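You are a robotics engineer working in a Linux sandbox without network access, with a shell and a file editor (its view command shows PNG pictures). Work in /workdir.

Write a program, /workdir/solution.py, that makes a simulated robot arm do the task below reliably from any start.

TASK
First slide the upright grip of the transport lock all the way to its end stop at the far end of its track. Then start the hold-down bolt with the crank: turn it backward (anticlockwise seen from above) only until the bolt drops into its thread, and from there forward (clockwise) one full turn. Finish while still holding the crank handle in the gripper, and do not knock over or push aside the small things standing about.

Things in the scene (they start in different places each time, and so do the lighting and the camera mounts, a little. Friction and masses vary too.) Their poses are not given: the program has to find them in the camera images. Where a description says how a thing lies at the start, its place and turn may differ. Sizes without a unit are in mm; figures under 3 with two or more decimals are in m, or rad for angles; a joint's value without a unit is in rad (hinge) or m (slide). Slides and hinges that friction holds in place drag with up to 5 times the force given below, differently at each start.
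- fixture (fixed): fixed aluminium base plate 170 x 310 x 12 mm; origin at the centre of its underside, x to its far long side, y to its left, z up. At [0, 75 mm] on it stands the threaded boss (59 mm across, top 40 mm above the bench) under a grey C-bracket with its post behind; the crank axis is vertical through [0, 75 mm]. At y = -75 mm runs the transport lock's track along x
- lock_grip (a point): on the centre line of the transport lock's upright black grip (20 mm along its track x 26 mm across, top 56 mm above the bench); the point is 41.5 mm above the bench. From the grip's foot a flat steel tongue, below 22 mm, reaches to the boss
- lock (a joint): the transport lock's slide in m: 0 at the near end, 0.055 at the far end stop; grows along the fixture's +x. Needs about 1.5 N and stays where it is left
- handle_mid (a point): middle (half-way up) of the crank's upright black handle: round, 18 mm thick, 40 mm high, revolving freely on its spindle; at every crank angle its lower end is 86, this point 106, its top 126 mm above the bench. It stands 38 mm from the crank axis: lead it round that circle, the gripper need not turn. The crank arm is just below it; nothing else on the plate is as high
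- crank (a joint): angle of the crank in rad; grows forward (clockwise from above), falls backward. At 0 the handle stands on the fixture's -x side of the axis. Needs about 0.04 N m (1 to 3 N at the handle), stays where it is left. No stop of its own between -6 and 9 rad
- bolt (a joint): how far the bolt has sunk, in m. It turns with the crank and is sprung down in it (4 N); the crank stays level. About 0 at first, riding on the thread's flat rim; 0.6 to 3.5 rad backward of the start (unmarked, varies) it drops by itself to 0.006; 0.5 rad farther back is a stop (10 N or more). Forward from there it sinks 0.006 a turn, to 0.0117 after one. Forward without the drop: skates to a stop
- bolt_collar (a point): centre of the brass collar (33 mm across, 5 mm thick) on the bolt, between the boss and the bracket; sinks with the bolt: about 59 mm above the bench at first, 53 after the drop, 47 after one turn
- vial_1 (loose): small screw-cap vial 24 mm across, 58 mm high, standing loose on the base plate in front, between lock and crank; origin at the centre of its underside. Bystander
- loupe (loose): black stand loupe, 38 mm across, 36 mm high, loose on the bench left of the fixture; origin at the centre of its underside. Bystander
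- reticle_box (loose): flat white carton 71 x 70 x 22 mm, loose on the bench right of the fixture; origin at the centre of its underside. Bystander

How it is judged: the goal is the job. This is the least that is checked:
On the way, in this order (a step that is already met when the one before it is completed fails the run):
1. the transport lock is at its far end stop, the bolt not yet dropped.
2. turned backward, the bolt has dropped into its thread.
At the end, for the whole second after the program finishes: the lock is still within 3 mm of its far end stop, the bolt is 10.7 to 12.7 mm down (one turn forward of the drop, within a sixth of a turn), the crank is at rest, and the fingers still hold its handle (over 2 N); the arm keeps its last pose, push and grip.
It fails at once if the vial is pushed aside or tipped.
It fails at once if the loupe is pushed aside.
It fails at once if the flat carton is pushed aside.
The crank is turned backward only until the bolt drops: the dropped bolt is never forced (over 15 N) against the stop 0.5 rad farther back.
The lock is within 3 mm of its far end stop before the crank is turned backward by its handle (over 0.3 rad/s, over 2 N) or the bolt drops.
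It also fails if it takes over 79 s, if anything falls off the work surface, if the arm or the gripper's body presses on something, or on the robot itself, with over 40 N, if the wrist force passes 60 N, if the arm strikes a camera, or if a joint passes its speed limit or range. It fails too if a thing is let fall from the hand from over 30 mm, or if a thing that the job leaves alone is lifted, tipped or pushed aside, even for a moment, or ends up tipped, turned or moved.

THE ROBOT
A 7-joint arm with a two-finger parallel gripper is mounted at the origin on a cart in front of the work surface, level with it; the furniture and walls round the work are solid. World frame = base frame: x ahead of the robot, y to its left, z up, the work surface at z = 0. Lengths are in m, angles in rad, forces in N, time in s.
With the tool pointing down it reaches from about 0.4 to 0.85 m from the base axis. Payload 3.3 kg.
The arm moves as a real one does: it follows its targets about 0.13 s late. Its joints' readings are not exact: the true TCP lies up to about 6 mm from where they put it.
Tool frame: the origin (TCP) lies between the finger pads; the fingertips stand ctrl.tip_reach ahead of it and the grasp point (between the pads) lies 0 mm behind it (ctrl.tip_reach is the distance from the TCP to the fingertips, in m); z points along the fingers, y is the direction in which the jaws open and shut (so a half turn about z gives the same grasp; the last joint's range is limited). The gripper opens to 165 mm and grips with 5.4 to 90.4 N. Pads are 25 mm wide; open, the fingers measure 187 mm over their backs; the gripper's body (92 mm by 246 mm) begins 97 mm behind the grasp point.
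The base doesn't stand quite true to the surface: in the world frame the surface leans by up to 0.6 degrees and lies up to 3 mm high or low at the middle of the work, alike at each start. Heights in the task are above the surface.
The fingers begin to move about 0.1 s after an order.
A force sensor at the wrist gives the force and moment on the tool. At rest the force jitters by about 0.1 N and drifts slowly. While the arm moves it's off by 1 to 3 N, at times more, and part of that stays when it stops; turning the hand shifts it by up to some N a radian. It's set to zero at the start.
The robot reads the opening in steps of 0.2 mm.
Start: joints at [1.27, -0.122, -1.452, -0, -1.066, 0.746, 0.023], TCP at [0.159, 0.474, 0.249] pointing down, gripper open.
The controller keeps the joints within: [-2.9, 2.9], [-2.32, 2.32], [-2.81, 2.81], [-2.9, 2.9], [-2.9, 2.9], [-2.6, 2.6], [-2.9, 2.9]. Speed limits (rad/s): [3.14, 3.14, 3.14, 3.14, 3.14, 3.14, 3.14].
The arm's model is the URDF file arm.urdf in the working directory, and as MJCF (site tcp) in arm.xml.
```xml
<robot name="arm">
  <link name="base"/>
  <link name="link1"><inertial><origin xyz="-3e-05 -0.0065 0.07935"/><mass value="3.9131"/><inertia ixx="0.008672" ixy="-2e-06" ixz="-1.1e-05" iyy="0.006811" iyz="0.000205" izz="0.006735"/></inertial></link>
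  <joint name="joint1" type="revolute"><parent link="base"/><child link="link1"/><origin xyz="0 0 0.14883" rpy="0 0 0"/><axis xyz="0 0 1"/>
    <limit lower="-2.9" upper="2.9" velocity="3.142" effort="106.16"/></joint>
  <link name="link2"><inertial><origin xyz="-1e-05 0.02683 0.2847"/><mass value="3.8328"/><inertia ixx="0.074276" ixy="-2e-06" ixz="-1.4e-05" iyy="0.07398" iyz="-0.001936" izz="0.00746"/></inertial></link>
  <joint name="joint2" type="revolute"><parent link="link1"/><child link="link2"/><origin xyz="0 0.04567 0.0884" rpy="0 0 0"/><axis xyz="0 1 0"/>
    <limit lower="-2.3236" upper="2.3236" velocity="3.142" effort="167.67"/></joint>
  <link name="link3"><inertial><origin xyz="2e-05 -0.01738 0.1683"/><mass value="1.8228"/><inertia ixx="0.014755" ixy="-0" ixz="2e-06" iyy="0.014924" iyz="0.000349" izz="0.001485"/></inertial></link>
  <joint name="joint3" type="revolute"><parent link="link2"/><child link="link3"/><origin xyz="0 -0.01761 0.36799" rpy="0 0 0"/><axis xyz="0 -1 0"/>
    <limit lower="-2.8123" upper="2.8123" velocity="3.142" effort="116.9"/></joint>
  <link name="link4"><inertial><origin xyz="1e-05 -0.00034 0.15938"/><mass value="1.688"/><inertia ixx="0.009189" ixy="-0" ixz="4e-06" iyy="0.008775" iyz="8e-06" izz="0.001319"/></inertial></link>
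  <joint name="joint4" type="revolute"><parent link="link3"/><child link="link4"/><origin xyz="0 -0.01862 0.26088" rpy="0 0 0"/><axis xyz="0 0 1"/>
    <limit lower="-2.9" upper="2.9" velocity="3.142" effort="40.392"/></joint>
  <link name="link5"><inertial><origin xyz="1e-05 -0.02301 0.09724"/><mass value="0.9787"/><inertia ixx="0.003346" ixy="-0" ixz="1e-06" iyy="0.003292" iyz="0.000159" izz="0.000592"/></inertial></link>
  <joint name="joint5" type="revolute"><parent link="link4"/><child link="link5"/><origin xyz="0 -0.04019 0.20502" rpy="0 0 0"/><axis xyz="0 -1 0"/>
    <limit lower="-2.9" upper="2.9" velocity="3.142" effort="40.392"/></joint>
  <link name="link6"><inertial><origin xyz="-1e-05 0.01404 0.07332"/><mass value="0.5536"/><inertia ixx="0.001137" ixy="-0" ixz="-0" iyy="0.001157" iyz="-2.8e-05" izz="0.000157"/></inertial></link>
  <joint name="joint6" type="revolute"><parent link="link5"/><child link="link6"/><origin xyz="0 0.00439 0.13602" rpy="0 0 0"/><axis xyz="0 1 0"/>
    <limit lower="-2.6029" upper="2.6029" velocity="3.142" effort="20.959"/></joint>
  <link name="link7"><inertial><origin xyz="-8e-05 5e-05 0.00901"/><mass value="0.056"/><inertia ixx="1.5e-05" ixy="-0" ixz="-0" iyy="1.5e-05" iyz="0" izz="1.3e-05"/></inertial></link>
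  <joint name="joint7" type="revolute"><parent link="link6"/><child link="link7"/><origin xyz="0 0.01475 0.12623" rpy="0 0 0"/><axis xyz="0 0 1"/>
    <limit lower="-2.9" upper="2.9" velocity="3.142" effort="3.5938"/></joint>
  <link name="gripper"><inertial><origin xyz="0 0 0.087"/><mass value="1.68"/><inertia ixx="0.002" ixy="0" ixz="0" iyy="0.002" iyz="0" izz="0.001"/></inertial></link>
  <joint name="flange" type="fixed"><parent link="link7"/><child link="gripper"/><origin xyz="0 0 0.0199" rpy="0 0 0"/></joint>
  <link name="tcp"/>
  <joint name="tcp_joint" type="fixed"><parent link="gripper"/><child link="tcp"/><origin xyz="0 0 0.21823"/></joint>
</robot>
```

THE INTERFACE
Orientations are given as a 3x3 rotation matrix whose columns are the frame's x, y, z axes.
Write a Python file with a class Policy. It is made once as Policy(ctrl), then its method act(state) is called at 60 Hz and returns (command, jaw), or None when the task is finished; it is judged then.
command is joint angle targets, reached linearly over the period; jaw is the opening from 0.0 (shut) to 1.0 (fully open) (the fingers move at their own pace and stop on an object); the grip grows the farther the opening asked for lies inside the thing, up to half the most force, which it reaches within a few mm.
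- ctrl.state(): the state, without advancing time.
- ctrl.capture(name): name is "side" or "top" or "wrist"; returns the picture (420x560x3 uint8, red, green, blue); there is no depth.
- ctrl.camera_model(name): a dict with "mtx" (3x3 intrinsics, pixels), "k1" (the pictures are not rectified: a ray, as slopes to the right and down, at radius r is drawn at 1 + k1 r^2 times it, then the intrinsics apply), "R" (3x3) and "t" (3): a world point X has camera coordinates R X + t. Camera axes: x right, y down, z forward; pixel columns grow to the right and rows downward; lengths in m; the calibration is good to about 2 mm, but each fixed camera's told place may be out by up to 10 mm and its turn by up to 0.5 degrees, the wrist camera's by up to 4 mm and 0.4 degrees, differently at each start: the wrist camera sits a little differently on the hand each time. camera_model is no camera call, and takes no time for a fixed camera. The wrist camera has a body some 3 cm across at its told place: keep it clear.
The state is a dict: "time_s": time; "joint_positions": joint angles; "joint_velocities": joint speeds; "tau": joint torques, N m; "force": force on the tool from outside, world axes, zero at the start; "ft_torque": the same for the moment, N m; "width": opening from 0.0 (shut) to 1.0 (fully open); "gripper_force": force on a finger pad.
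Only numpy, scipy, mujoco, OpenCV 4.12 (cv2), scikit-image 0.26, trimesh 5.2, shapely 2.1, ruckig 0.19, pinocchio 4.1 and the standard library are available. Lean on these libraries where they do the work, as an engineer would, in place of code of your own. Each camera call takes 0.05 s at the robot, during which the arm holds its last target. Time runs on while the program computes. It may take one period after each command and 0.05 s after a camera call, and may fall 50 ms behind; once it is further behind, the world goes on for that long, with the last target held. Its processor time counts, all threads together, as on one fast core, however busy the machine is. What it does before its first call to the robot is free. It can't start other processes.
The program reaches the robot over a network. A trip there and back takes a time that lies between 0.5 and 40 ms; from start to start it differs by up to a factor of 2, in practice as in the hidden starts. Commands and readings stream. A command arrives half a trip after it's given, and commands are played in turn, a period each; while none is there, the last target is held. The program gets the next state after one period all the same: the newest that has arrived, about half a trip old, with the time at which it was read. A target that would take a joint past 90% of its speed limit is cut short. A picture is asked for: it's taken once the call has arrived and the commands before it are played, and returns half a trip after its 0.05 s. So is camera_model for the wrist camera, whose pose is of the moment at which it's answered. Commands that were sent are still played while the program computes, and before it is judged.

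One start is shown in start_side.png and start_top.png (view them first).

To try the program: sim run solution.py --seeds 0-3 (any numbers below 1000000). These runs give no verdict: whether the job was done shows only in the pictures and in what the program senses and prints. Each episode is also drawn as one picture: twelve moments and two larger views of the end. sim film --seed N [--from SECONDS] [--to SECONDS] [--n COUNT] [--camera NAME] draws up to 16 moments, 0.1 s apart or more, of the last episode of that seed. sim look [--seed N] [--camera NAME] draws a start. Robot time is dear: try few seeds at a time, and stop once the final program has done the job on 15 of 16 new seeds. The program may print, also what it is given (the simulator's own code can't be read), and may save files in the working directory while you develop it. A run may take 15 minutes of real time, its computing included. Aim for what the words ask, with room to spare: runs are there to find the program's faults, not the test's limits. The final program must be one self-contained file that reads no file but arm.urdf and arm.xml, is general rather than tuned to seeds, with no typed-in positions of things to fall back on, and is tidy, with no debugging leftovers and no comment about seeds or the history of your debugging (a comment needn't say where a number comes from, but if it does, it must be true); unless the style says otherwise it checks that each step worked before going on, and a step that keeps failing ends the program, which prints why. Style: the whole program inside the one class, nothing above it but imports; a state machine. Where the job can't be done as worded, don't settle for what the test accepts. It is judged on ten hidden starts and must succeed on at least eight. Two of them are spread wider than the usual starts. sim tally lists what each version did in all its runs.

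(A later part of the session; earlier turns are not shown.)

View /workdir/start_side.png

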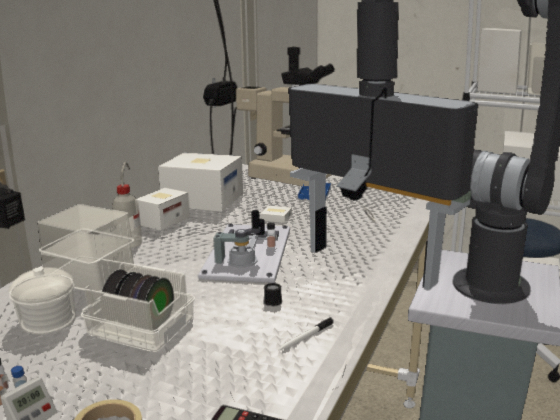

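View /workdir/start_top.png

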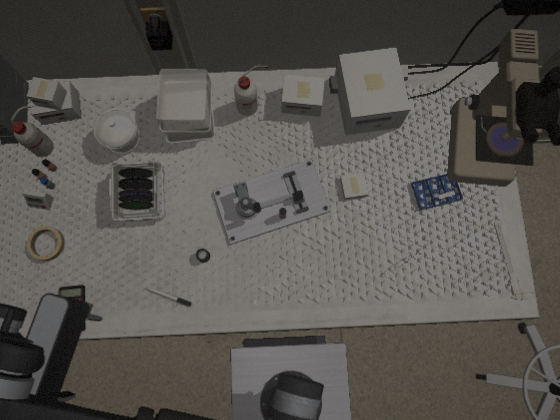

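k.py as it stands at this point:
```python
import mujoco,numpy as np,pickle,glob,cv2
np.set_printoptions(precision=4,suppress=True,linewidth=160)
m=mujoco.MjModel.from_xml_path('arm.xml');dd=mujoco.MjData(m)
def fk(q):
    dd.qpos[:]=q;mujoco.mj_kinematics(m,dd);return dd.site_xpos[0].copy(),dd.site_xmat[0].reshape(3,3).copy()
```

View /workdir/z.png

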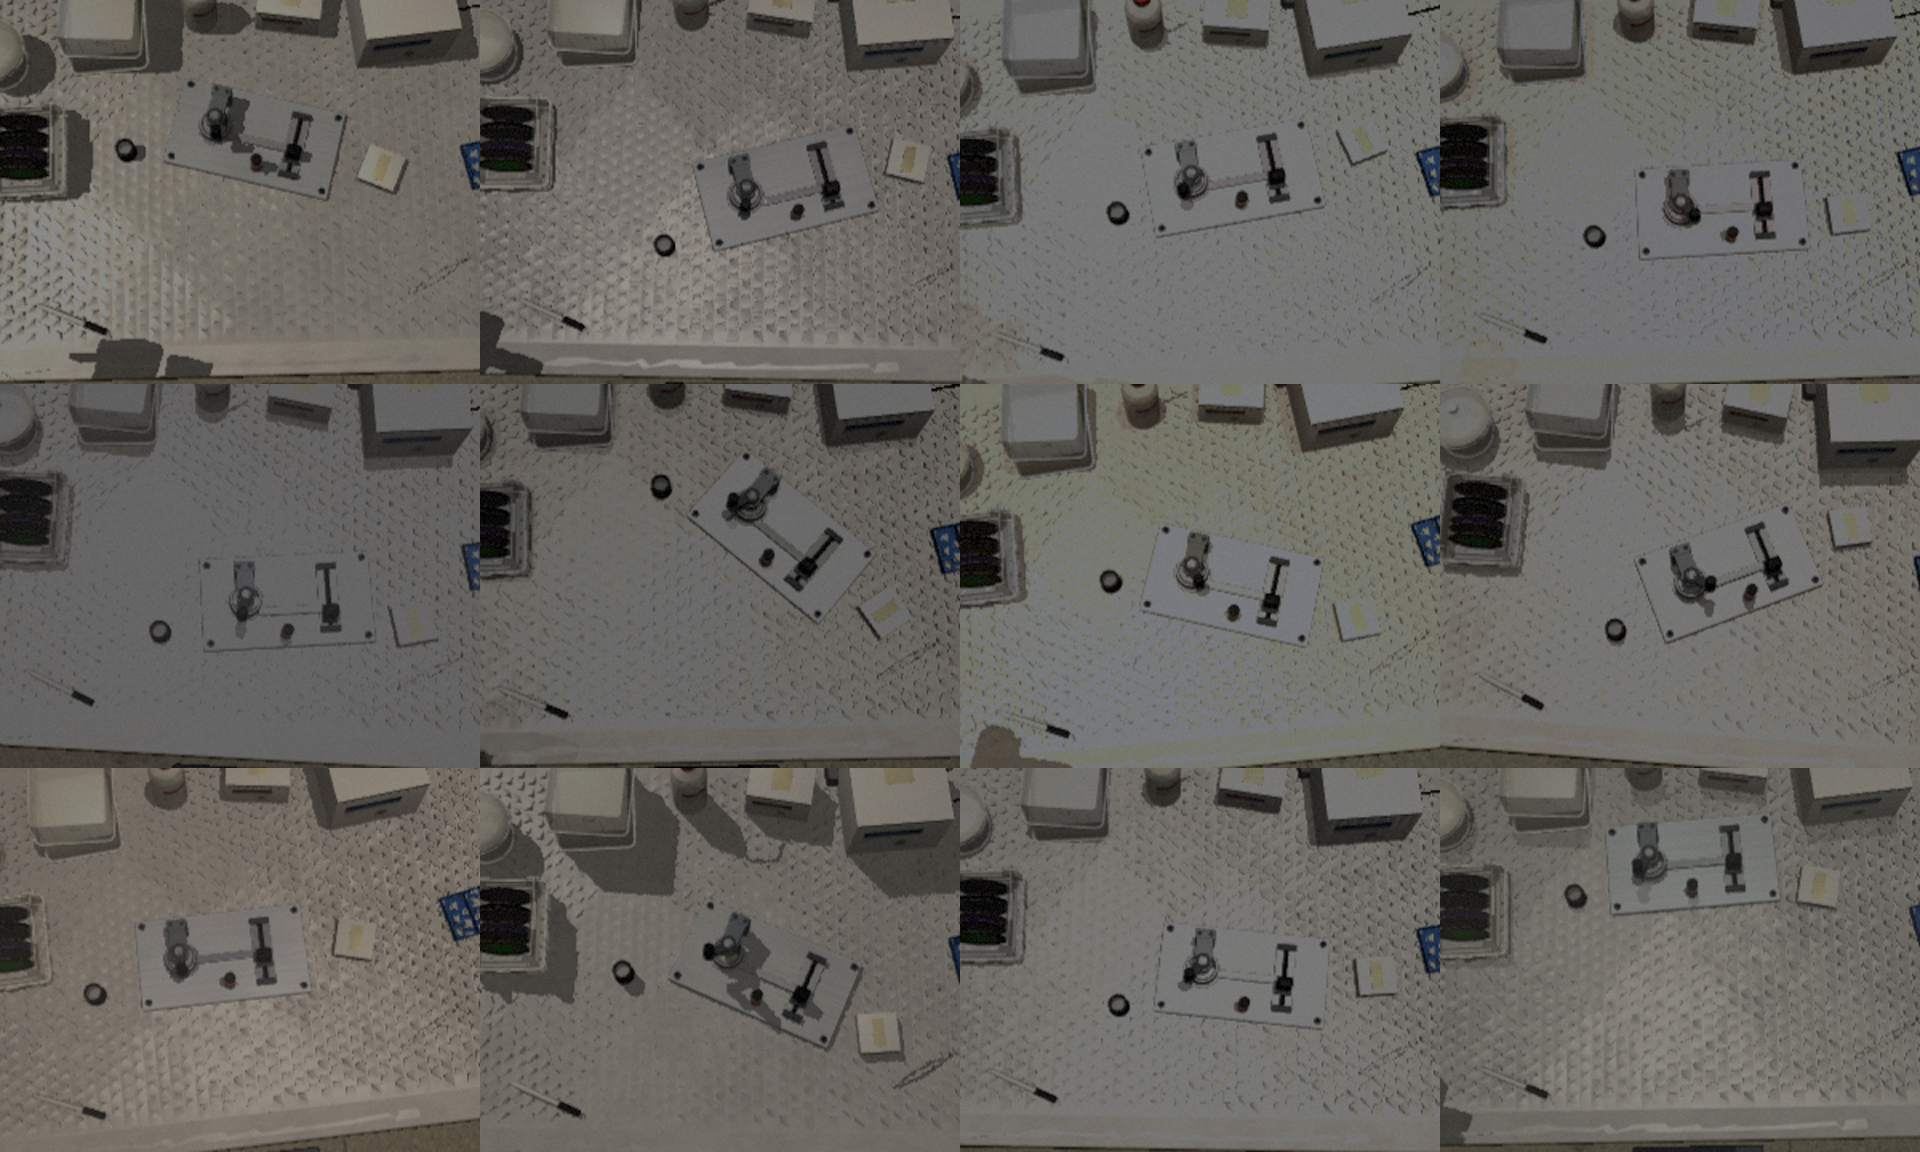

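```bash
cd /workdir; cat >> k.py <<'E'
def project(c,P):
    X=np.asarray(P)@c['R'].T+c['t'];s=X[...,:2]/X[...,2:]
    s=s*(1+c['k1']*(s**2).sum(-1,keepdims=True));return s*np.diag(c['mtx'])[:2]+c['mtx'][:2,2]
def back(c,uv,z):
    s=cv2.undistortPoints(np.asarray(uv,float).reshape(-1,1,2),c['mtx'],np.array([c['k1'],0,0,0]))[:,0]
    r=np.c_[s,np.ones(len(s))]@c['R'];o=-c['R'].T@c['t'];return o+r*((z-o[2])/r[:,2:])
E
python - <<'E'
from k import *
from skimage.feature import peak_local_max
ims=[]
for f in sorted(glob.glob('d/s_*')):
    d=pickle.load(open(f,'rb'));im,c=d['top']
    g=np.log(im.astype(np.float32).mean(2)+5)
    r=cv2.GaussianBlur(g,(0,0),3)-cv2.GaussianBlur(g,(0,0),1.1)
    pk=peak_local_max(r,min_distance=3,threshold_abs=.08)[:,::-1]
    P=back(c,pk,.012);k=(abs(P[:,1]+.03)<.25)&(P[:,0]>.35)&(P[:,0]<.75)
    for p,u in zip(P[k],pk[k]):print(u,p,r[u[1],u[0]].round(2))
    print()
E
```

```text
[231 231] [0.4436 0.1627 0.012 ] 1.0
[253 184] [0.58  0.099 0.012] 0.8
[268 193] [0.5524 0.0561 0.012 ] 0.74
[248 180] [0.5923 0.1134 0.012 ] 0.71
[264 196] [0.5437 0.0677 0.012 ] 0.7
[253 155] [0.6676 0.0982 0.012 ] 0.66
[265 188] [0.5674 0.0645 0.012 ] 0.63
[226 261] [0.3585 0.1768 0.012 ] 0.61
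[255 214] [0.4915 0.0941 0.012 ] 0.6
[291 186] [ 0.5718 -0.0106  0.012 ] 0.51
[289 159] [ 0.6532 -0.0067  0.012 ] 0.36
[238 179] [0.5959 0.1423 0.012 ] 0.36
[295 162] [ 0.6437 -0.0239  0.012 ] 0.35
[304 166] [ 0.6311 -0.0498  0.012 ] 0.34
[269 203] [0.5228 0.0537 0.012 ] 0.33
[275 196] [0.5431 0.0361 0.012 ] 0.3
[222 218] [0.4817 0.1883 0.012 ] 0.26
[347 167] [ 0.6255 -0.1745  0.012 ] 0.21
[215 225] [0.4618 0.2082 0.012 ] 0.21
[225 242] [0.4124 0.1797 0.012 ] 0.2
[345 131] [ 0.7359 -0.1737  0.012 ] 0.2
[340 171] [ 0.6139 -0.1537  0.012 ] 0.2
[216 235] [0.4329 0.2052 0.012 ] 0.2
[348 184] [ 0.5745 -0.1751  0.012 ] 0.19
[369 154] [ 0.6637 -0.2405  0.012 ] 0.18
[371 188] [ 0.5612 -0.2408  0.012 ] 0.18
[372 213] [ 0.4877 -0.2396  0.012 ] 0.17
[376 142] [ 0.7   -0.263  0.012] 0.17
[372 205] [ 0.5111 -0.2409  0.012 ] 0.17
[371 196] [ 0.5376 -0.2395  0.012 ] 0.16
[380 217] [ 0.4756 -0.2617  0.012 ] 0.16
[362 167] [ 0.6246 -0.2181  0.012 ] 0.15
[363 192] [ 0.5498 -0.2171  0.012 ] 0.15
[250 240] [0.4167 0.109  0.012 ] 0.14
[370 179] [ 0.5881 -0.2393  0.012 ] 0.14
[354 154] [ 0.6646 -0.1968  0.012 ] 0.14
[348 192] [ 0.5507 -0.174   0.012 ] 0.13
[368 146] [ 0.6882 -0.2389  0.012 ] 0.13
[378 183] [ 0.5757 -0.2618  0.012 ] 0.13
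[377 167] [ 0.6237 -0.2616  0.012 ] 0.13
[340 179] [ 0.5899 -0.1527  0.012 ] 0.13
[348 176] [ 0.5984 -0.1762  0.012 ] 0.13
[233 260] [0.361  0.1572 0.012 ] 0.13
[361 150] [ 0.6764 -0.2178  0.012 ] 0.13
[363 183] [ 0.5766 -0.2185  0.012 ] 0.12
[374 128] [ 0.7435 -0.2596  0.012 ] 0.12
[352 130] [ 0.7386 -0.1945  0.012 ] 0.12
[366 129] [ 0.7409 -0.2359  0.012 ] 0.12
[324 132] [ 0.7341 -0.1117  0.012 ] 0.12
[309 140] [ 0.7102 -0.0668  0.012 ] 0.12
[268 219] [0.4762 0.0572 0.012 ] 0.12
[280 205] [0.5163 0.0223 0.012 ] 0.11
[359 256] [ 0.3653 -0.1964  0.012 ] 0.11
[243 248] [0.3943 0.1289 0.012 ] 0.11
[354 171] [ 0.613  -0.1943  0.012 ] 0.11
[367 261] [ 0.3509 -0.2181  0.012 ] 0.11
[333 161] [ 0.6445 -0.1346  0.012 ] 0.11
[304 227] [ 0.451  -0.0446  0.012 ] 0.11
[216 258] [0.3675 0.2049 0.012 ] 0.11
[375 134] [ 0.7248 -0.2615  0.012 ] 0.11
[318 149] [ 0.682  -0.0922  0.012 ] 0.11
[237 149] [0.6869 0.1449 0.012 ] 0.11
[282 249] [0.3894 0.0191 0.012 ] 0.11
[364 200] [ 0.5262 -0.2188  0.012 ] 0.11
[339 147] [ 0.6869 -0.1539  0.012 ] 0.11
[305 236] [ 0.4251 -0.0466  0.012 ] 0.11
[316 128] [ 0.747  -0.0886  0.012 ] 0.11
[342 213] [ 0.4894 -0.1541  0.012 ] 0.11
[376 150] [ 0.6755 -0.2616  0.012 ] 0.11
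[297 223] [ 0.4629 -0.025   0.012 ] 0.1
[374 247] [ 0.3899 -0.2399  0.012 ] 0.1
[293 132] [ 0.736  -0.0204  0.012 ] 0.1
[366 226] [ 0.4504 -0.2205  0.012 ] 0.1
[382 235] [ 0.4237 -0.2644  0.012 ] 0.1
[341 188] [ 0.563  -0.1544  0.012 ] 0.1
[349 200] [ 0.5271 -0.1758  0.012 ] 0.1
[324 148] [ 0.6847 -0.1099  0.012 ] 0.1
[356 196] [ 0.5384 -0.1964  0.012 ] 0.1
[350 226] [ 0.4513 -0.1751  0.012 ] 0.1
[379 201] [ 0.5224 -0.2616  0.012 ] 0.1
[327 231] [ 0.4382 -0.1094  0.012 ] 0.1
[345 143] [ 0.6988 -0.172   0.012 ] 0.1
[332 151] [ 0.675  -0.1329  0.012 ] 0.1
[369 163] [ 0.6363 -0.239   0.012 ] 0.1
[333 192] [ 0.5516 -0.1309  0.012 ] 0.1
[274 212] [0.4962 0.0398 0.012 ] 0.1
[339 156] [ 0.6593 -0.1527  0.012 ] 0.1
[359 129] [ 0.7413 -0.2152  0.012 ] 0.1
[237 255] [0.3749 0.1459 0.012 ] 0.1
[353 147] [ 0.686  -0.1949  0.012 ] 0.09
[330 127] [ 0.7493 -0.13    0.012 ] 0.09
[313 232] [ 0.4361 -0.0696  0.012 ] 0.09
[387 230] [ 0.4377 -0.2794  0.012 ] 0.09
[298 259] [ 0.3603 -0.0251  0.012 ] 0.09
[365 209] [ 0.4998 -0.2202  0.012 ] 0.09
[373 222] [ 0.4616 -0.241   0.012 ] 0.09
[365 217] [ 0.4765 -0.219   0.012 ] 0.09
[286 198] [0.5366 0.0046 0.012 ] 0.09
[335 227] [ 0.4493 -0.1325  0.012 ] 0.09
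[377 174] [ 0.6027 -0.2604  0.012 ] 0.09
[341 221] [ 0.4662 -0.1502  0.012 ] 0.09
[361 143] [ 0.6978 -0.2189  0.012 ] 0.09
[317 160] [ 0.6485 -0.0882  0.012 ] 0.09
[257 232] [0.4393 0.089  0.012 ] 0.09
[321 245] [ 0.3986 -0.091   0.012 ] 0.09
[326 195] [ 0.5431 -0.1104  0.012 ] 0.09
[320 235] [ 0.4271 -0.0891  0.012 ] 0.09
[333 177] [ 0.5963 -0.1327  0.012 ] 0.09
[309 132] [ 0.735  -0.0675  0.012 ] 0.09
[368 138] [ 0.7129 -0.2403  0.012 ] 0.09
[273 151] [0.6786 0.0395 0.012 ] 0.09
[357 239] [ 0.4136 -0.1932  0.012 ] 0.09
[320 211] [ 0.4965 -0.0916  0.012 ] 0.09
[312 162] [ 0.6427 -0.0734  0.012 ] 0.09
[313 241] [ 0.4104 -0.0688  0.012 ] 0.09
[261 227] [0.4534 0.0775 0.012 ] 0.08
[239 222] [0.4691 0.1399 0.012 ] 0.08
[327 222] [ 0.4641 -0.1103  0.012 ] 0.08
[370 171] [ 0.6121 -0.2406  0.012 ] 0.08
[350 252] [ 0.3771 -0.1717  0.012 ] 0.08
[318 175] [ 0.6031 -0.0895  0.012 ] 0.08
[324 140] [ 0.7093 -0.1108  0.012 ] 0.08
[346 151] [ 0.6742 -0.1738  0.012 ] 0.08

[237 202] [0.5682 0.1591 0.012 ] 1.02
[279 192] [0.5972 0.037  0.012 ] 0.94
[231 203] [0.5653 0.1765 0.012 ] 0.9
[330 197] [ 0.5809 -0.111   0.012 ] 0.78
[353 219] [ 0.5149 -0.1752  0.012 ] 0.72
[336 197] [ 0.5808 -0.1284  0.012 ] 0.71
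[358 172] [ 0.6562 -0.1955  0.012 ] 0.69
[255 207] [0.5528 0.1068 0.012 ] 0.69
[313 203] [ 0.5633 -0.0612  0.012 ] 0.67
[334 180] [ 0.6323 -0.1242  0.012 ] 0.62
[262 160] [0.6957 0.0865 0.012 ] 0.61
[331 204] [ 0.5599 -0.1133  0.012 ] 0.51
[234 192] [0.5983 0.1682 0.012 ] 0.48
[335 212] [ 0.536  -0.1241  0.012 ] 0.43
[326 211] [ 0.5392 -0.0982  0.012 ] 0.42
[339 173] [ 0.6536 -0.1396  0.012 ] 0.4
[289 169] [0.6671 0.0071 0.012 ] 0.32
[384 217] [ 0.5201 -0.2646  0.012 ] 0.31
[280 161] [0.6921 0.0334 0.012 ] 0.3
[287 162] [0.6888 0.0127 0.012 ] 0.27
[277 177] [0.6429 0.0426 0.012 ] 0.25
[375 211] [ 0.538  -0.2396  0.012 ] 0.25
[286 179] [0.6365 0.0162 0.012 ] 0.22
[287 199] [0.576 0.014 0.012] 0.22
[289 191] [0.6    0.0079 0.012 ] 0.19
[264 213] [0.5348 0.0808 0.012 ] 0.17
[337 223] [ 0.5035 -0.1288  0.012 ] 0.16
[312 193] [ 0.5934 -0.059   0.012 ] 0.16
[281 215] [0.5284 0.0318 0.012 ] 0.14
[320 220] [ 0.5128 -0.0802  0.012 ] 0.13
[274 215] [0.5286 0.052  0.012 ] 0.13
[378 165] [ 0.6772 -0.2553  0.012 ] 0.13
[299 218] [ 0.5191 -0.0199  0.012 ] 0.13
[305 219] [ 0.5161 -0.0371  0.012 ] 0.12
[297 191] [ 0.5998 -0.0154  0.012 ] 0.12
[293 217] [ 0.5222 -0.0027  0.012 ] 0.1
[347 224] [ 0.5004 -0.1574  0.012 ] 0.1
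[318 193] [ 0.5932 -0.0764  0.012 ] 0.09
[349 143] [ 0.7466 -0.1725  0.012 ] 0.09
[372 195] [ 0.5859 -0.2332  0.012 ] 0.09
[221 272] [0.3653 0.202  0.012 ] 0.09
[252 228] [0.4909 0.1153 0.012 ] 0.09
[371 170] [ 0.662  -0.2339  0.012 ] 0.09
[385 153] [ 0.7143 -0.2779  0.012 ] 0.09
[252 178] [0.6404 0.1159 0.012 ] 0.08
[275 250] [0.4266 0.0497 0.012 ] 0.08
[373 204] [ 0.5589 -0.2348  0.012 ] 0.08
[236 237] [0.465  0.1609 0.012 ] 0.08
[356 162] [ 0.6871 -0.1908  0.012 ] 0.08
[298 237] [ 0.4636 -0.0162  0.012 ] 0.08
```

```bash
cd /workdir; cat > core.py <<'E'
import cv2
import mujoco
import numpy as np
from scipy.optimize import least_squares
from scipy.spatial import cKDTree
from scipy.spatial.transform import Rotation
from skimage.feature import peak_local_max
import pickle,time

class Policy:
    DT=1/60
    SCREWS=np.array([[x,y,.012] for x in(-.072,.072) for y in(-.142,.142)])
    def __init__(self,ctrl):
        self.ctrl=ctrl
        self.model=mujoco.MjModel.from_xml_path('arm.xml');self.data=mujoco.MjData(self.model)
        self.s=ctrl.state()
        self.q=np.array(self.s['joint_positions']);self.q_rest=self.q.copy()
        self.pos,R=self.fk(self.q);self.yaw=np.arctan2(-R[1,0],-R[0,0]);self.jaw=1.
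        self.g=self.run()
    def act(self,s):
        self.s=s
        try: next(self.g)
        except StopIteration: return None
        return self.q.copy(),self.jaw
    def fk(self,q):
        self.data.qpos[:]=q;mujoco.mj_kinematics(self.model,self.data)
        return self.data.site_xpos[0].copy(),self.data.site_xmat[0].reshape(3,3).copy()
    def aim(self,pos,yaw):
        c,s=np.cos(yaw),np.sin(yaw)
        G=np.array([[-c,-s,0],[-s,c,0],[0,0,-1]])
        q=self.q.copy();J=np.zeros((6,7))
        for i in range(3):
            p,R=self.fk(q);mujoco.mj_comPos(self.model,self.data);mujoco.mj_jacSite(self.model,self.data,J[:3],J[3:],0)
            e=np.r_[pos-p,Rotation.from_matrix(G@R.T).as_rotvec()]
            pull=np.zeros(7)
            if i==0: pull[3:6]=.02*(self.q_rest-q)[3:6]
            q+=pull+J.T@np.linalg.solve(J@J.T+1e-6*np.eye(6),e-J@pull)
        self.q,self.pos,self.yaw=q,np.array(pos),yaw
    def move(self,pos,yaw,v=.3):
        p0,y0=self.pos.copy(),self.yaw
        T=max(.4,1.875*np.linalg.norm(pos-p0)/v,1.875*abs(yaw-y0)/1.6)
        n=int(T/self.DT)
        for i in range(1,n+1):
            u=i/n;u=u**3*(10-15*u+6*u*u)
            self.aim(p0+u*(pos-p0),y0+u*(yaw-y0));yield
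    def wait(self,t):
        for _ in range(int(t/self.DT)):yield
    @staticmethod
    def back(c,uv,z):
        s=cv2.undistortPoints(np.asarray(uv,float).reshape(-1,1,2),c['mtx'],np.array([c['k1'],0,0,0]))[:,0]
        r=np.c_[s,np.ones(len(s))]@c['R'];o=-c['R'].T@c['t'];return o+r*((z-o[2])/r[:,2:])
    def find_plate(self,im,c):
        g=np.log(im.astype(np.float32).mean(2)+5)
        r=cv2.GaussianBlur(g,(0,0),3)-cv2.GaussianBlur(g,(0,0),1.1)
        pk=peak_local_max(r,min_distance=2,threshold_abs=.15)
        w=r[pk[:,0],pk[:,1]]
        P=self.back(c,pk[:,::-1],.012)[:,:2]
        k=(np.linalg.norm(P,axis=1)>.2)&(np.linalg.norm(P,axis=1)<1.05)&(P[:,0]>.2)&(abs(P[:,1])<.6);P=P[k];w=w[k]
        tree=cKDTree(P);best=(0,)
        D=np.linalg.norm(P[:,None]-P,axis=2)
        for i,j in np.argwhere(abs(D-.284)<.009):
            ey=(P[j]-P[i])/D[i,j];ex=np.array([ey[1],-ey[0]])
            if ex@(P[i]+P[j])<0:continue
            d,n=tree.query(P[[i,j]]+.144*ex)
            if d.max()>.008:continue
            ids=[i,j,*n];sc=w[ids].min()
            if sc>best[0]:best=(sc,P[ids].mean(0),np.arctan2(ex[1],ex[0]))
        return best
    def W(self,p):
        return self.o+Rotation.from_euler('z',self.a).apply(p)
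    def snap(self,n):
        return dict(n=n,im=self.ctrl.capture(n),c=self.ctrl.camera_model(n),q=self.s['joint_positions'],qc=self.q.copy(),f=self.s['force'])
    def run(self):
        L=[self.snap('top'),self.snap('side'),self.snap('wrist')]
        sc,o,self.a=self.find_plate(L[0]['im'],L[0]['c']);self.o=np.r_[o,0];print(sc,o,self.a)
        for tgt,dy,z in(((0,.02),0,.28),((0,.07),1.3,.25),((0,.07),-1.3,.25),((0,.05),0,.17)):
            yaw=self.a+dy;p=self.W([*tgt,z])-.14*np.array([np.cos(yaw),np.sin(yaw),0])
            yield from self.move(p,yaw);yield from self.wait(.5)
            L+=[self.snap('wrist'),self.snap('side')];print(self.s['time_s'],self.q.round(2),(self.s['joint_positions']-self.q).round(4),self.s['force'].round(2))
        pickle.dump((self.o,self.a,L),open('d/v_%d.pkl'%(o[0]*1e4),'wb'))
E
sim run core.py --seeds 0-2; python - <<'E'
from k import *
rows=[]
for f in sorted(glob.glob('d/v_*')):
    o,a,L=pickle.load(open(f,'rb'));rows.append(np.hstack([l['im'][:320] for l in L[3::2]]))
cv2.imwrite('z.png',np.vstack(rows)[...,::-1])
E
```

View /workdir/z.png

```text
seed 0: ran (14.09 s)
  peaks (forces smoothed over 0.04 s; joint_speed as a share of its limit): {'wrist_N': 1.46, 'joint_speed': 0.6}
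  printed:
    0.61090493 [ 0.60489481 -0.04430906] -0.1335176969612808
    4.3667 [ 0.01 -0.2  -1.46 -0.   -1.08  0.8   0.15] [ 0.0026 -0.0001 -0.      0.0003  0.0001  0.0001 -0.0017] [ 1.46 -1.78 -0.18]
    6.5917 [-0.16  0.05 -1.29 -0.   -1.02  0.78 -1.33] [ 0.0012 -0.0001 -0.      0.0002 -0.     -0.     -0.0007] [ 0.08  0.01 -0.04]
    10.3417 [ 0.29  0.19 -1.13  0.   -1.05  0.77  1.72] [-0.0001 -0.     -0.     -0.     -0.      0.      0.0006] [ 0.15 -4.09  0.1 ]
    12.5667 [ 0.07 -0.18 -1.65 -0.   -1.08  0.6   0.21] [ 0.0022  0.0003  0.0004 -0.0001 -0.0002 -0.0003 -0.0009] [ 1.7  -1.62  0.01]
seed 1: ran (13.59 s, 0.06 s of it while the program computed)
  peaks (forces smoothed over 0.04 s; joint_speed as a share of its limit): {'wrist_N': 1.25, 'joint_speed': 0.69}
  printed:
    0.5099914 [0.51314817 0.13733438] 0.850016299318061
    3.9167 [ 0.14 -0.36 -1.58 -0.   -1.11  0.8  -0.71] [ 0.003   0.     -0.      0.0002 -0.      0.0002 -0.0009] [-0.72 -0.18 -0.26]
    6.1333 [ 0.14 -0.02 -1.37  0.   -1.02  0.78 -2.01] [-0.0001 -0.0002 -0.      0.0002  0.0002  0.0001 -0.0009] [0.53 1.11 0.01]
    9.8667 [ 0.66 -0.35 -1.63  0.   -1.11  0.75  1.11] [-0.0001  0.      0.0001  0.0001 -0.0001 -0.0001  0.0007] [-1.82  0.4   0.07]
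    12.075 [ 0.2  -0.44 -1.86  0.   -1.05  0.67 -0.65] [ 0.0018 -0.0001  0.0001 -0.0005 -0.     -0.     -0.001 ] [-0.31 -0.17 -0.23]
seed 2: ran (14.06 s, 0.05 s of it while the program computed)
  peaks (forces smoothed over 0.04 s; joint_speed as a share of its limit): {'wrist_N': 1.44, 'joint_speed': 0.59}
  printed:
    0.6499541 [ 0.63594659 -0.00709913] -0.2662970709477869
    4.275 [ 0.12 -0.09 -1.37 -0.   -1.07  0.8   0.39] [ 0.0024 -0.0001 -0.      0.0004  0.0001  0.0001 -0.0022] [-0.61 -0.21  0.19]
    6.5167 [-0.08  0.1  -1.23  0.   -1.03  0.77 -1.12] [ 0.0012 -0.0001  0.      0.0002  0.      0.     -0.0007] [-0.16 -0.31 -0.03]
    10.275 [ 0.31  0.38 -0.9  -0.   -1.05  0.81  1.88] [-0.0001 -0.0001 -0.     -0.     -0.      0.      0.0006] [-0.93  0.14 -0.15]
    12.5167 [ 0.17 -0.05 -1.52  0.   -1.09  0.57  0.44] [ 0.002   0.0003  0.0004  0.     -0.0002 -0.0015 -0.0009] [-0.5  -0.45 -0.02]
seed 0 drawn, picture: /workdir/pics/film_5_0.png
seed 1 drawn, picture: /workdir/pics/film_5_1.png
seed 2 drawn, picture: /workdir/pics/film_5_2.png
3 run
```

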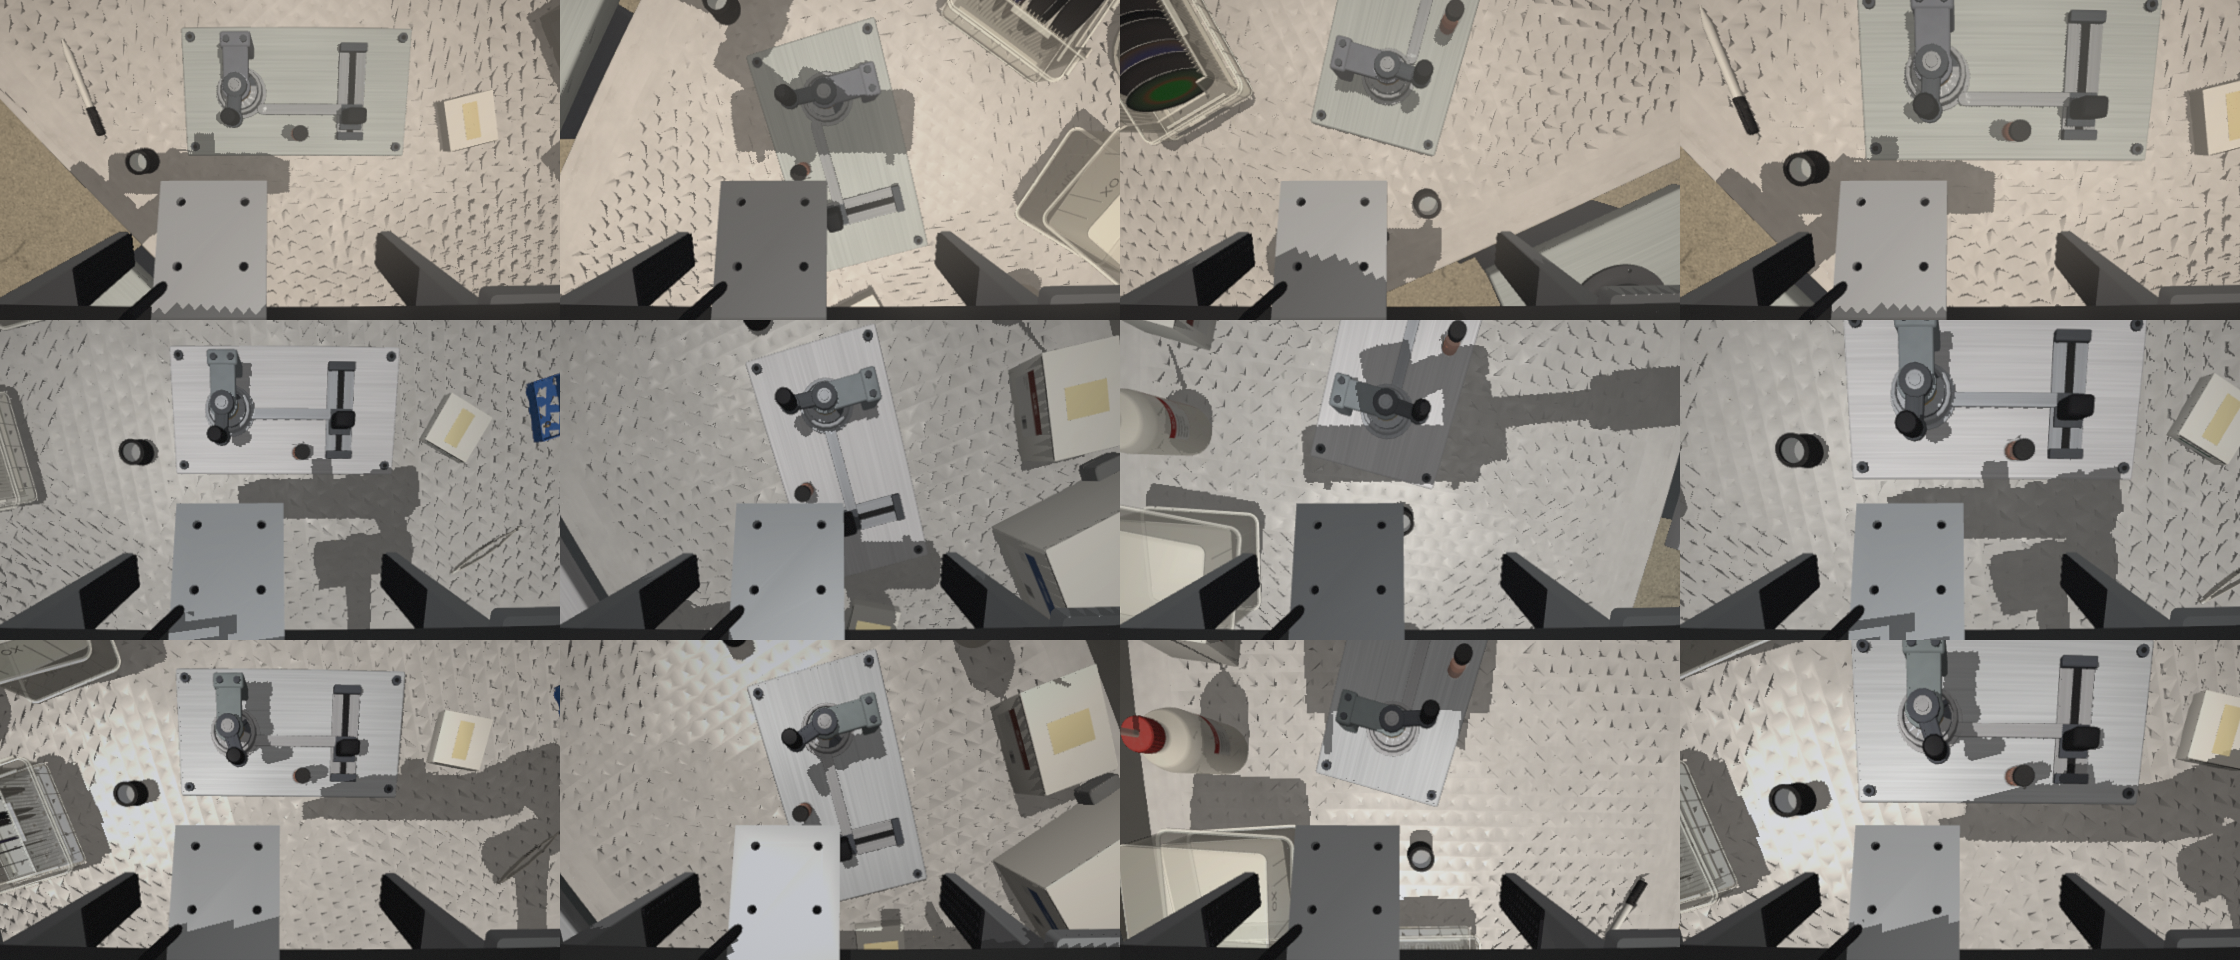

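```bash
cd /workdir; python - <<'E'
from k import *
rows=[];rows2=[]
for f in sorted(glob.glob('d/v_*')):
    o,a,L=pickle.load(open(f,'rb'))
    W=lambda p:o+np.array([[np.cos(a),-np.sin(a),0],[np.sin(a),np.cos(a),0],[0,0,1]])@p
    def crop(l,p,h,z):
        u=project(l['c'],W(p));return cv2.resize(cv2.getRectSubPix(l['im'],(2*h,2*h),tuple(u.round()+.5)),(z,z),interpolation=cv2.INTER_CUBIC)
    rows.append(np.hstack([crop(l,[0,.075,.09],55,400) for l in L[3::2]]+[crop(L[9],[0,-.075,.03],65,400)]))
    rows2.append(np.hstack([crop(l,[0,.075,.059],30,400) for l in [L[1]]+L[4::2]]))
cv2.imwrite('z.png',np.vstack(rows)[...,::-1]);cv2.imwrite('z2.png',np.vstack(rows2)[...,::-1])
E
```

View /workdir/z.png

View /workdir/z2.png

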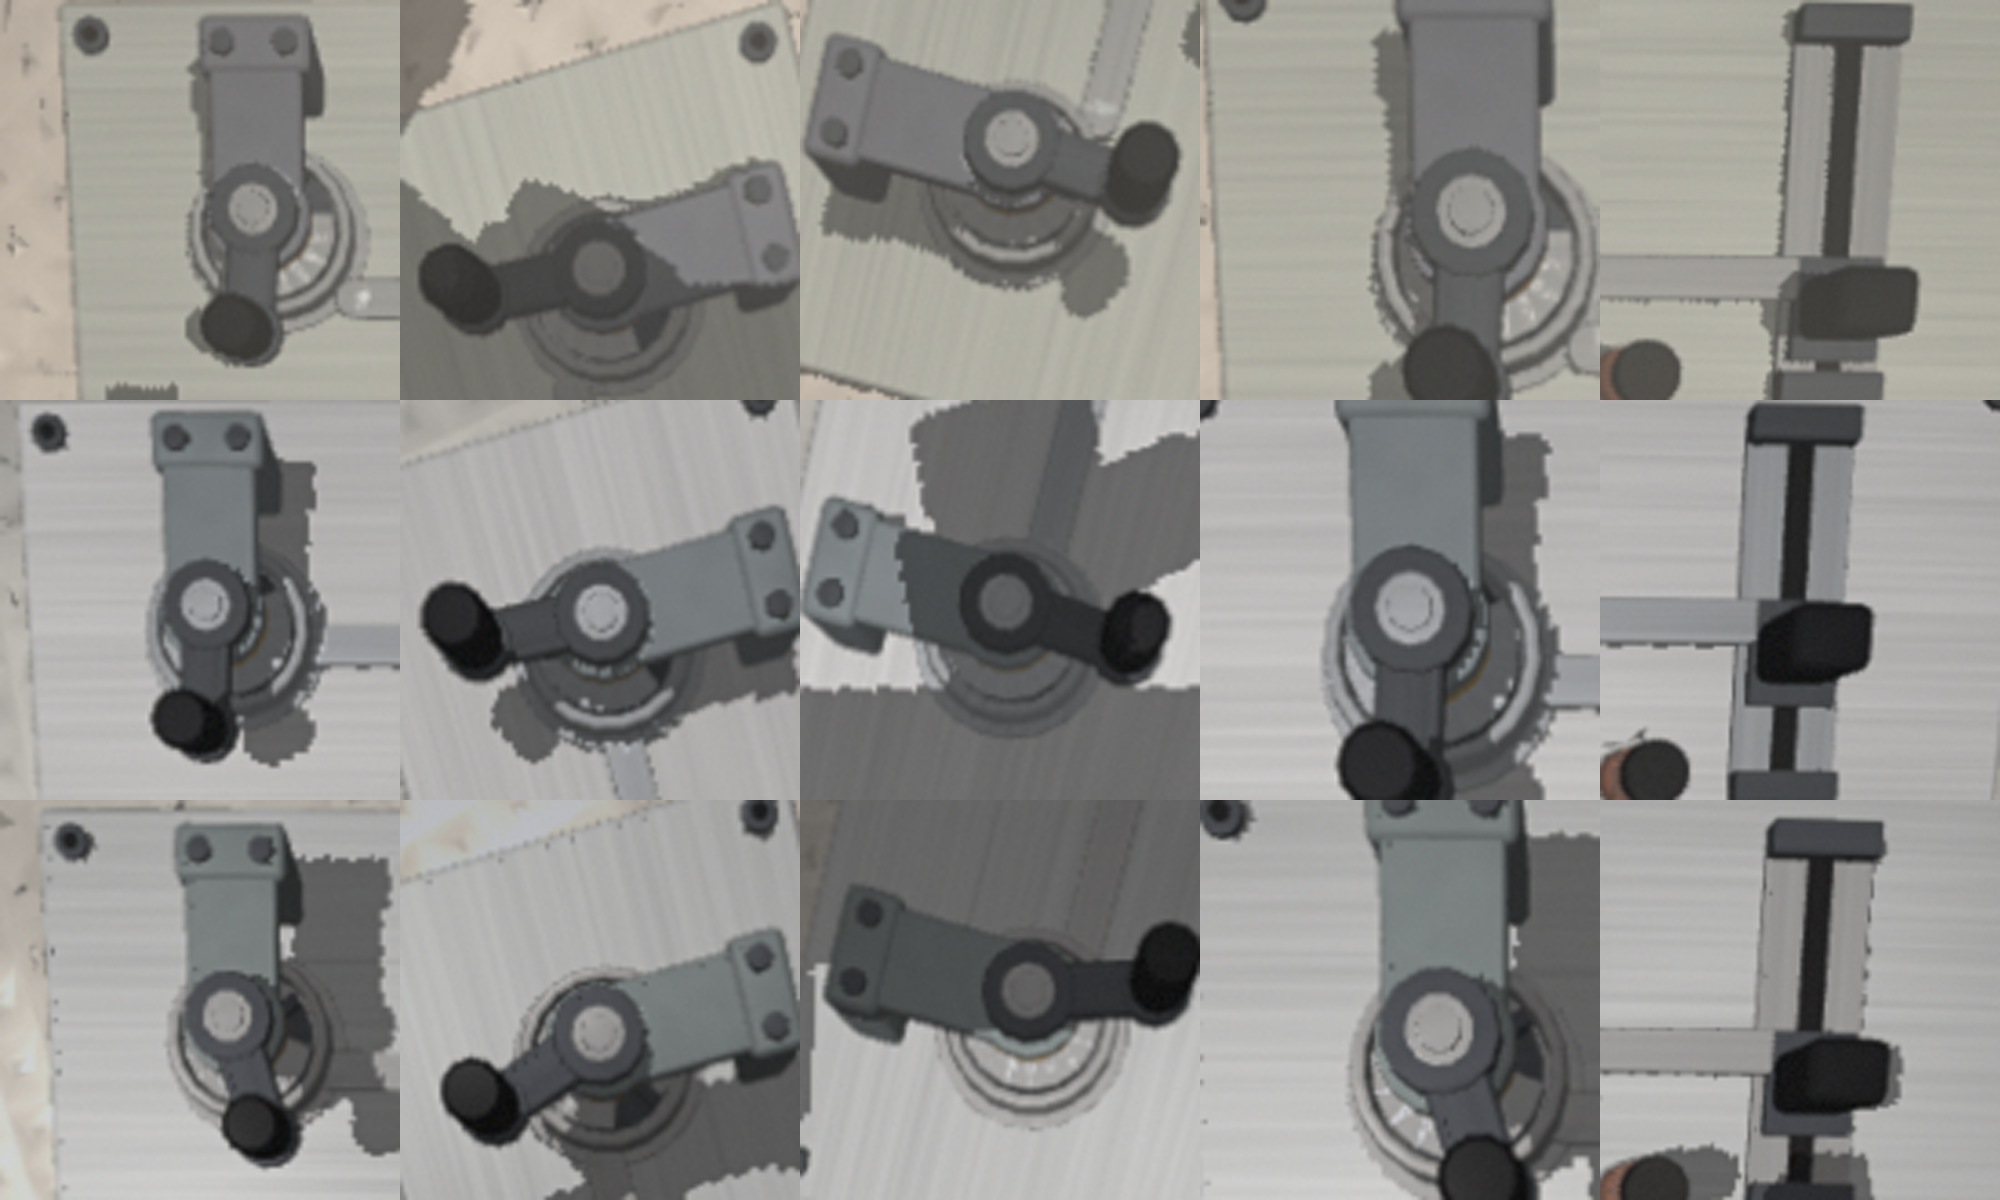

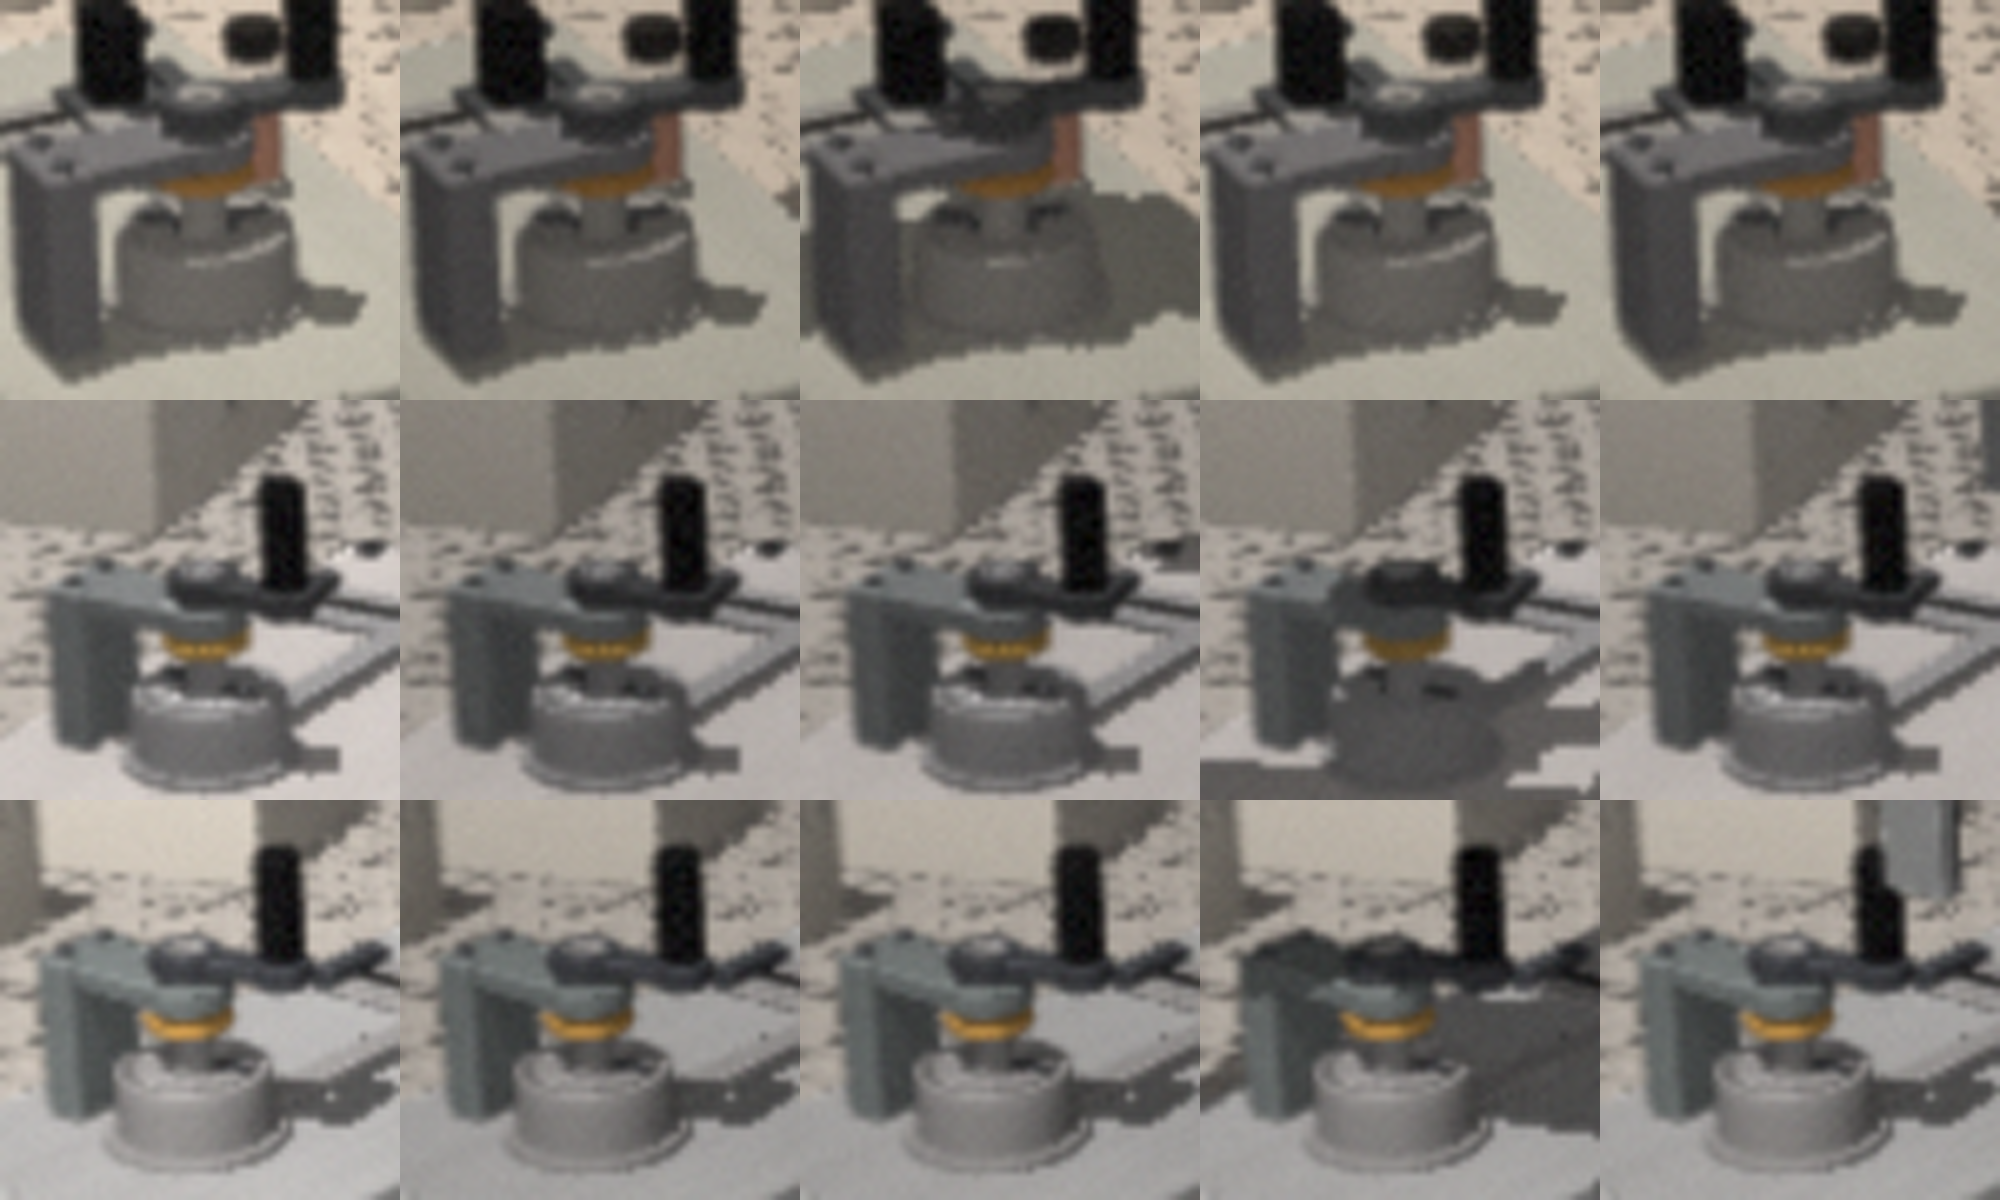

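```bash
cd /workdir; cat > b.py <<'E'
from k import *
from scipy.optimize import least_squares
from scipy.spatial.transform import Rotation as Ro
from skimage.feature import peak_local_max
def spots(im,c,P):
    g=np.log(im.astype(np.float32).mean(2)+5)
    out=[]
    for p in P:
        u=project(c,p);sc=c['mtx'][0,0]/(c['R']@p+c['t'])[2]
        if not(12<u[0]<548 and 12<u[1]<168):out.append(None);continue
        r=cv2.GaussianBlur(g,(0,0),.006*sc)-cv2.GaussianBlur(g,(0,0),.003*sc)
        pk=peak_local_max(r,min_distance=3,threshold_abs=.04,exclude_border=3)
        pk=pk[np.linalg.norm(pk[:,::-1]-u,axis=1)<.022*sc]
        y,x=pk[0]
        f=lambda a,b,c:.5*(a-c)/(a-2*b+c)
        out.append(np.array([x+f(*r[y,x-1:x+2]),y+f(*r[y-1:y+2,x]),r[y,x], r[tuple(pk[1])] if len(pk)>1 else 0]))
    return out
for f in sorted(glob.glob('d/v_*')):
    o,a,L=pickle.load(open(f,'rb'))
    S=np.array([[x,y,.013] for x in(-.072,.072) for y in(-.142,.142)])
    V=L[3::2];obs=[]
    for n,l in enumerate(V):
        for i,u in enumerate(spots(l['im'],l['c'],o+Ro.from_euler('z',a).apply(S))):
            if u is not None:obs.append((n,i,u))
    print([tuple(u[2:].round(2).tolist()) for _,_,u in obs])
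    for use,free in (((0,1,2,3),1),((0,1,2),0),((0,1,2,3),0),((0,),0)):
      def res(x):
        S2=S+np.sign(S)*np.r_[x[12:14],0]*free
        P=x[:3]+Ro.from_rotvec([x[3],x[4],0]).apply(Ro.from_euler('z',x[5]).apply(S2));r=[]
        dR=Ro.from_rotvec(x[9:12]).as_matrix()
        for n,i,u in obs:
            if n not in use:continue
            c=V[n]['c'];c=dict(c,R=dR@c['R'],t=dR@c['t']+x[6:9]);r+=list((project(c,P[i])-u[:2])/.4)
        return np.r_[r,x[2]/.004,x[3:5]/.007,x[6:9]/.0025,x[9:12]/.004,x[12:]/.01]
      s=least_squares(res,np.r_[o,0,0,a,np.zeros(8)],x_scale=.001)
      x=s.x;print('axis',(x[:3]+Ro.from_euler('z',x[5]).apply([0,.075,0]))*1e3,'ang',x[3:6],'cam',x[6:9]*1e3,x[9:12]*1e3,x[12:]*1e3,'rms',np.sqrt(np.mean(s.fun[:-11]**2))*.4)
    print(o,a)
E
python b.py
```

```text
[(0.3, 0.0), (0.32, 0.11), (0.3, 0.0), (0.32, 0.04), (0.27, 0.08), (0.31, 0.05), (0.3, 0.07), (0.32, 0.09), (0.29, 0.0), (0.35, 0.05)]
axis [471.5755 172.222   -1.5409] ang [ 0.0007 -0.0011  0.8515] cam [-3.5742 -0.1372  0.5804] [-0.8663  0.774  -0.9333] [1.4317 3.0689] rms 0.2958078946625897
axis [470.2969 173.3042   5.0399] ang [ 0.0006 -0.005   0.8511] cam [-3.6976  2.0088 -1.5792] [-0.1002  2.4199 -0.3485] [0. 0.] rms 0.451647514812571
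axis [470.2808 173.384    4.6833] ang [ 0.0034 -0.0044  0.8513] cam [-4.1575  1.7905 -1.4854] [-0.4193  3.4374 -0.2458] [0. 0.] rms 0.4142175267866784
axis [467.6529 172.5693   4.2821] ang [ 0.0037 -0.0014  0.8526] cam [-0.0018  0.3659 -1.6322] [ 1.4809 -0.3428 -0.0785] [0. 0.] rms 0.1418486405185319
[0.5131 0.1373 0.    ] 0.850016299318061
[(0.46, 0.1), (0.54, 0.0), (0.54, 0.0), (0.55, 0.04), (0.56, 0.0), (0.54, 0.0), (0.54, 0.11), (0.49, 0.1), (0.47, 0.09), (0.55, 0.0)]
axis [614.427   28.5515   1.4536] ang [ 0.0012  0.0011 -0.1266] cam [ 1.0403  1.7367 -0.1963] [ 0.3052 -3.6977  4.0791] [0.7578 1.2966] rms 0.289196596323181
axis [614.4727  29.0981   4.3771] ang [ 0.0017 -0.0007 -0.1267] cam [ 0.4649  2.8876 -1.1147] [ 1.0304 -2.0991  4.7383] [0. 0.] rms 0.3324784365951239
axis [614.4863  29.0783   4.2569] ang [ 0.0017 -0.0016 -0.1265] cam [ 0.8516  2.8602 -1.0712] [ 1.0385 -2.823   4.4497] [0. 0.] rms 0.30291962734200817
axis [612.8688  28.227    4.186 ] ang [ 0.0035 -0.002  -0.1336] cam [-0.0004  0.3565 -1.5958] [ 0.7619 -1.1543 -0.2581] [0. 0.] rms 0.13504976800212004
[ 0.6049 -0.0443  0.    ] -0.1335176969612808
[(0.47, 0.1), (0.55, 0.0), (0.52, 0.04), (0.51, 0.04), (0.54, 0.0), (0.53, 0.06), (0.52, 0.0), (0.52, 0.0), (0.51, 0.11), (0.57, 0.0)]
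axis [650.4368  60.3573   1.1868] ang [ 0.001  -0.0001 -0.2659] cam [1.8791 2.5825 0.0858] [2.1377 0.2074 5.4046] [0.5331 0.6728] rms 0.2872137689901914
axis [650.5632  60.5624   2.9239] ang [ 0.0011 -0.0018 -0.2656] cam [ 2.2624  2.7133 -0.5764] [ 1.3698 -0.3057  5.3142] [0. 0.] rms 0.318054887764432
axis [650.5209  60.6015   2.7874] ang [ 0.0021 -0.0026 -0.2658] cam [ 1.8103  3.4381 -0.3645] [2.9854 0.5549 5.6534] [0. 0.] rms 0.2828607219880544
axis [648.4977  57.6584   2.9484] ang [ 0.0014 -0.0019 -0.2732] cam [-0.001   0.2511 -1.124 ] [ 0.6587 -0.5417 -0.1216] [0. 0.] rms 0.10556766359431008
[ 0.6359 -0.0071  0.    ] -0.2662970709477869
```

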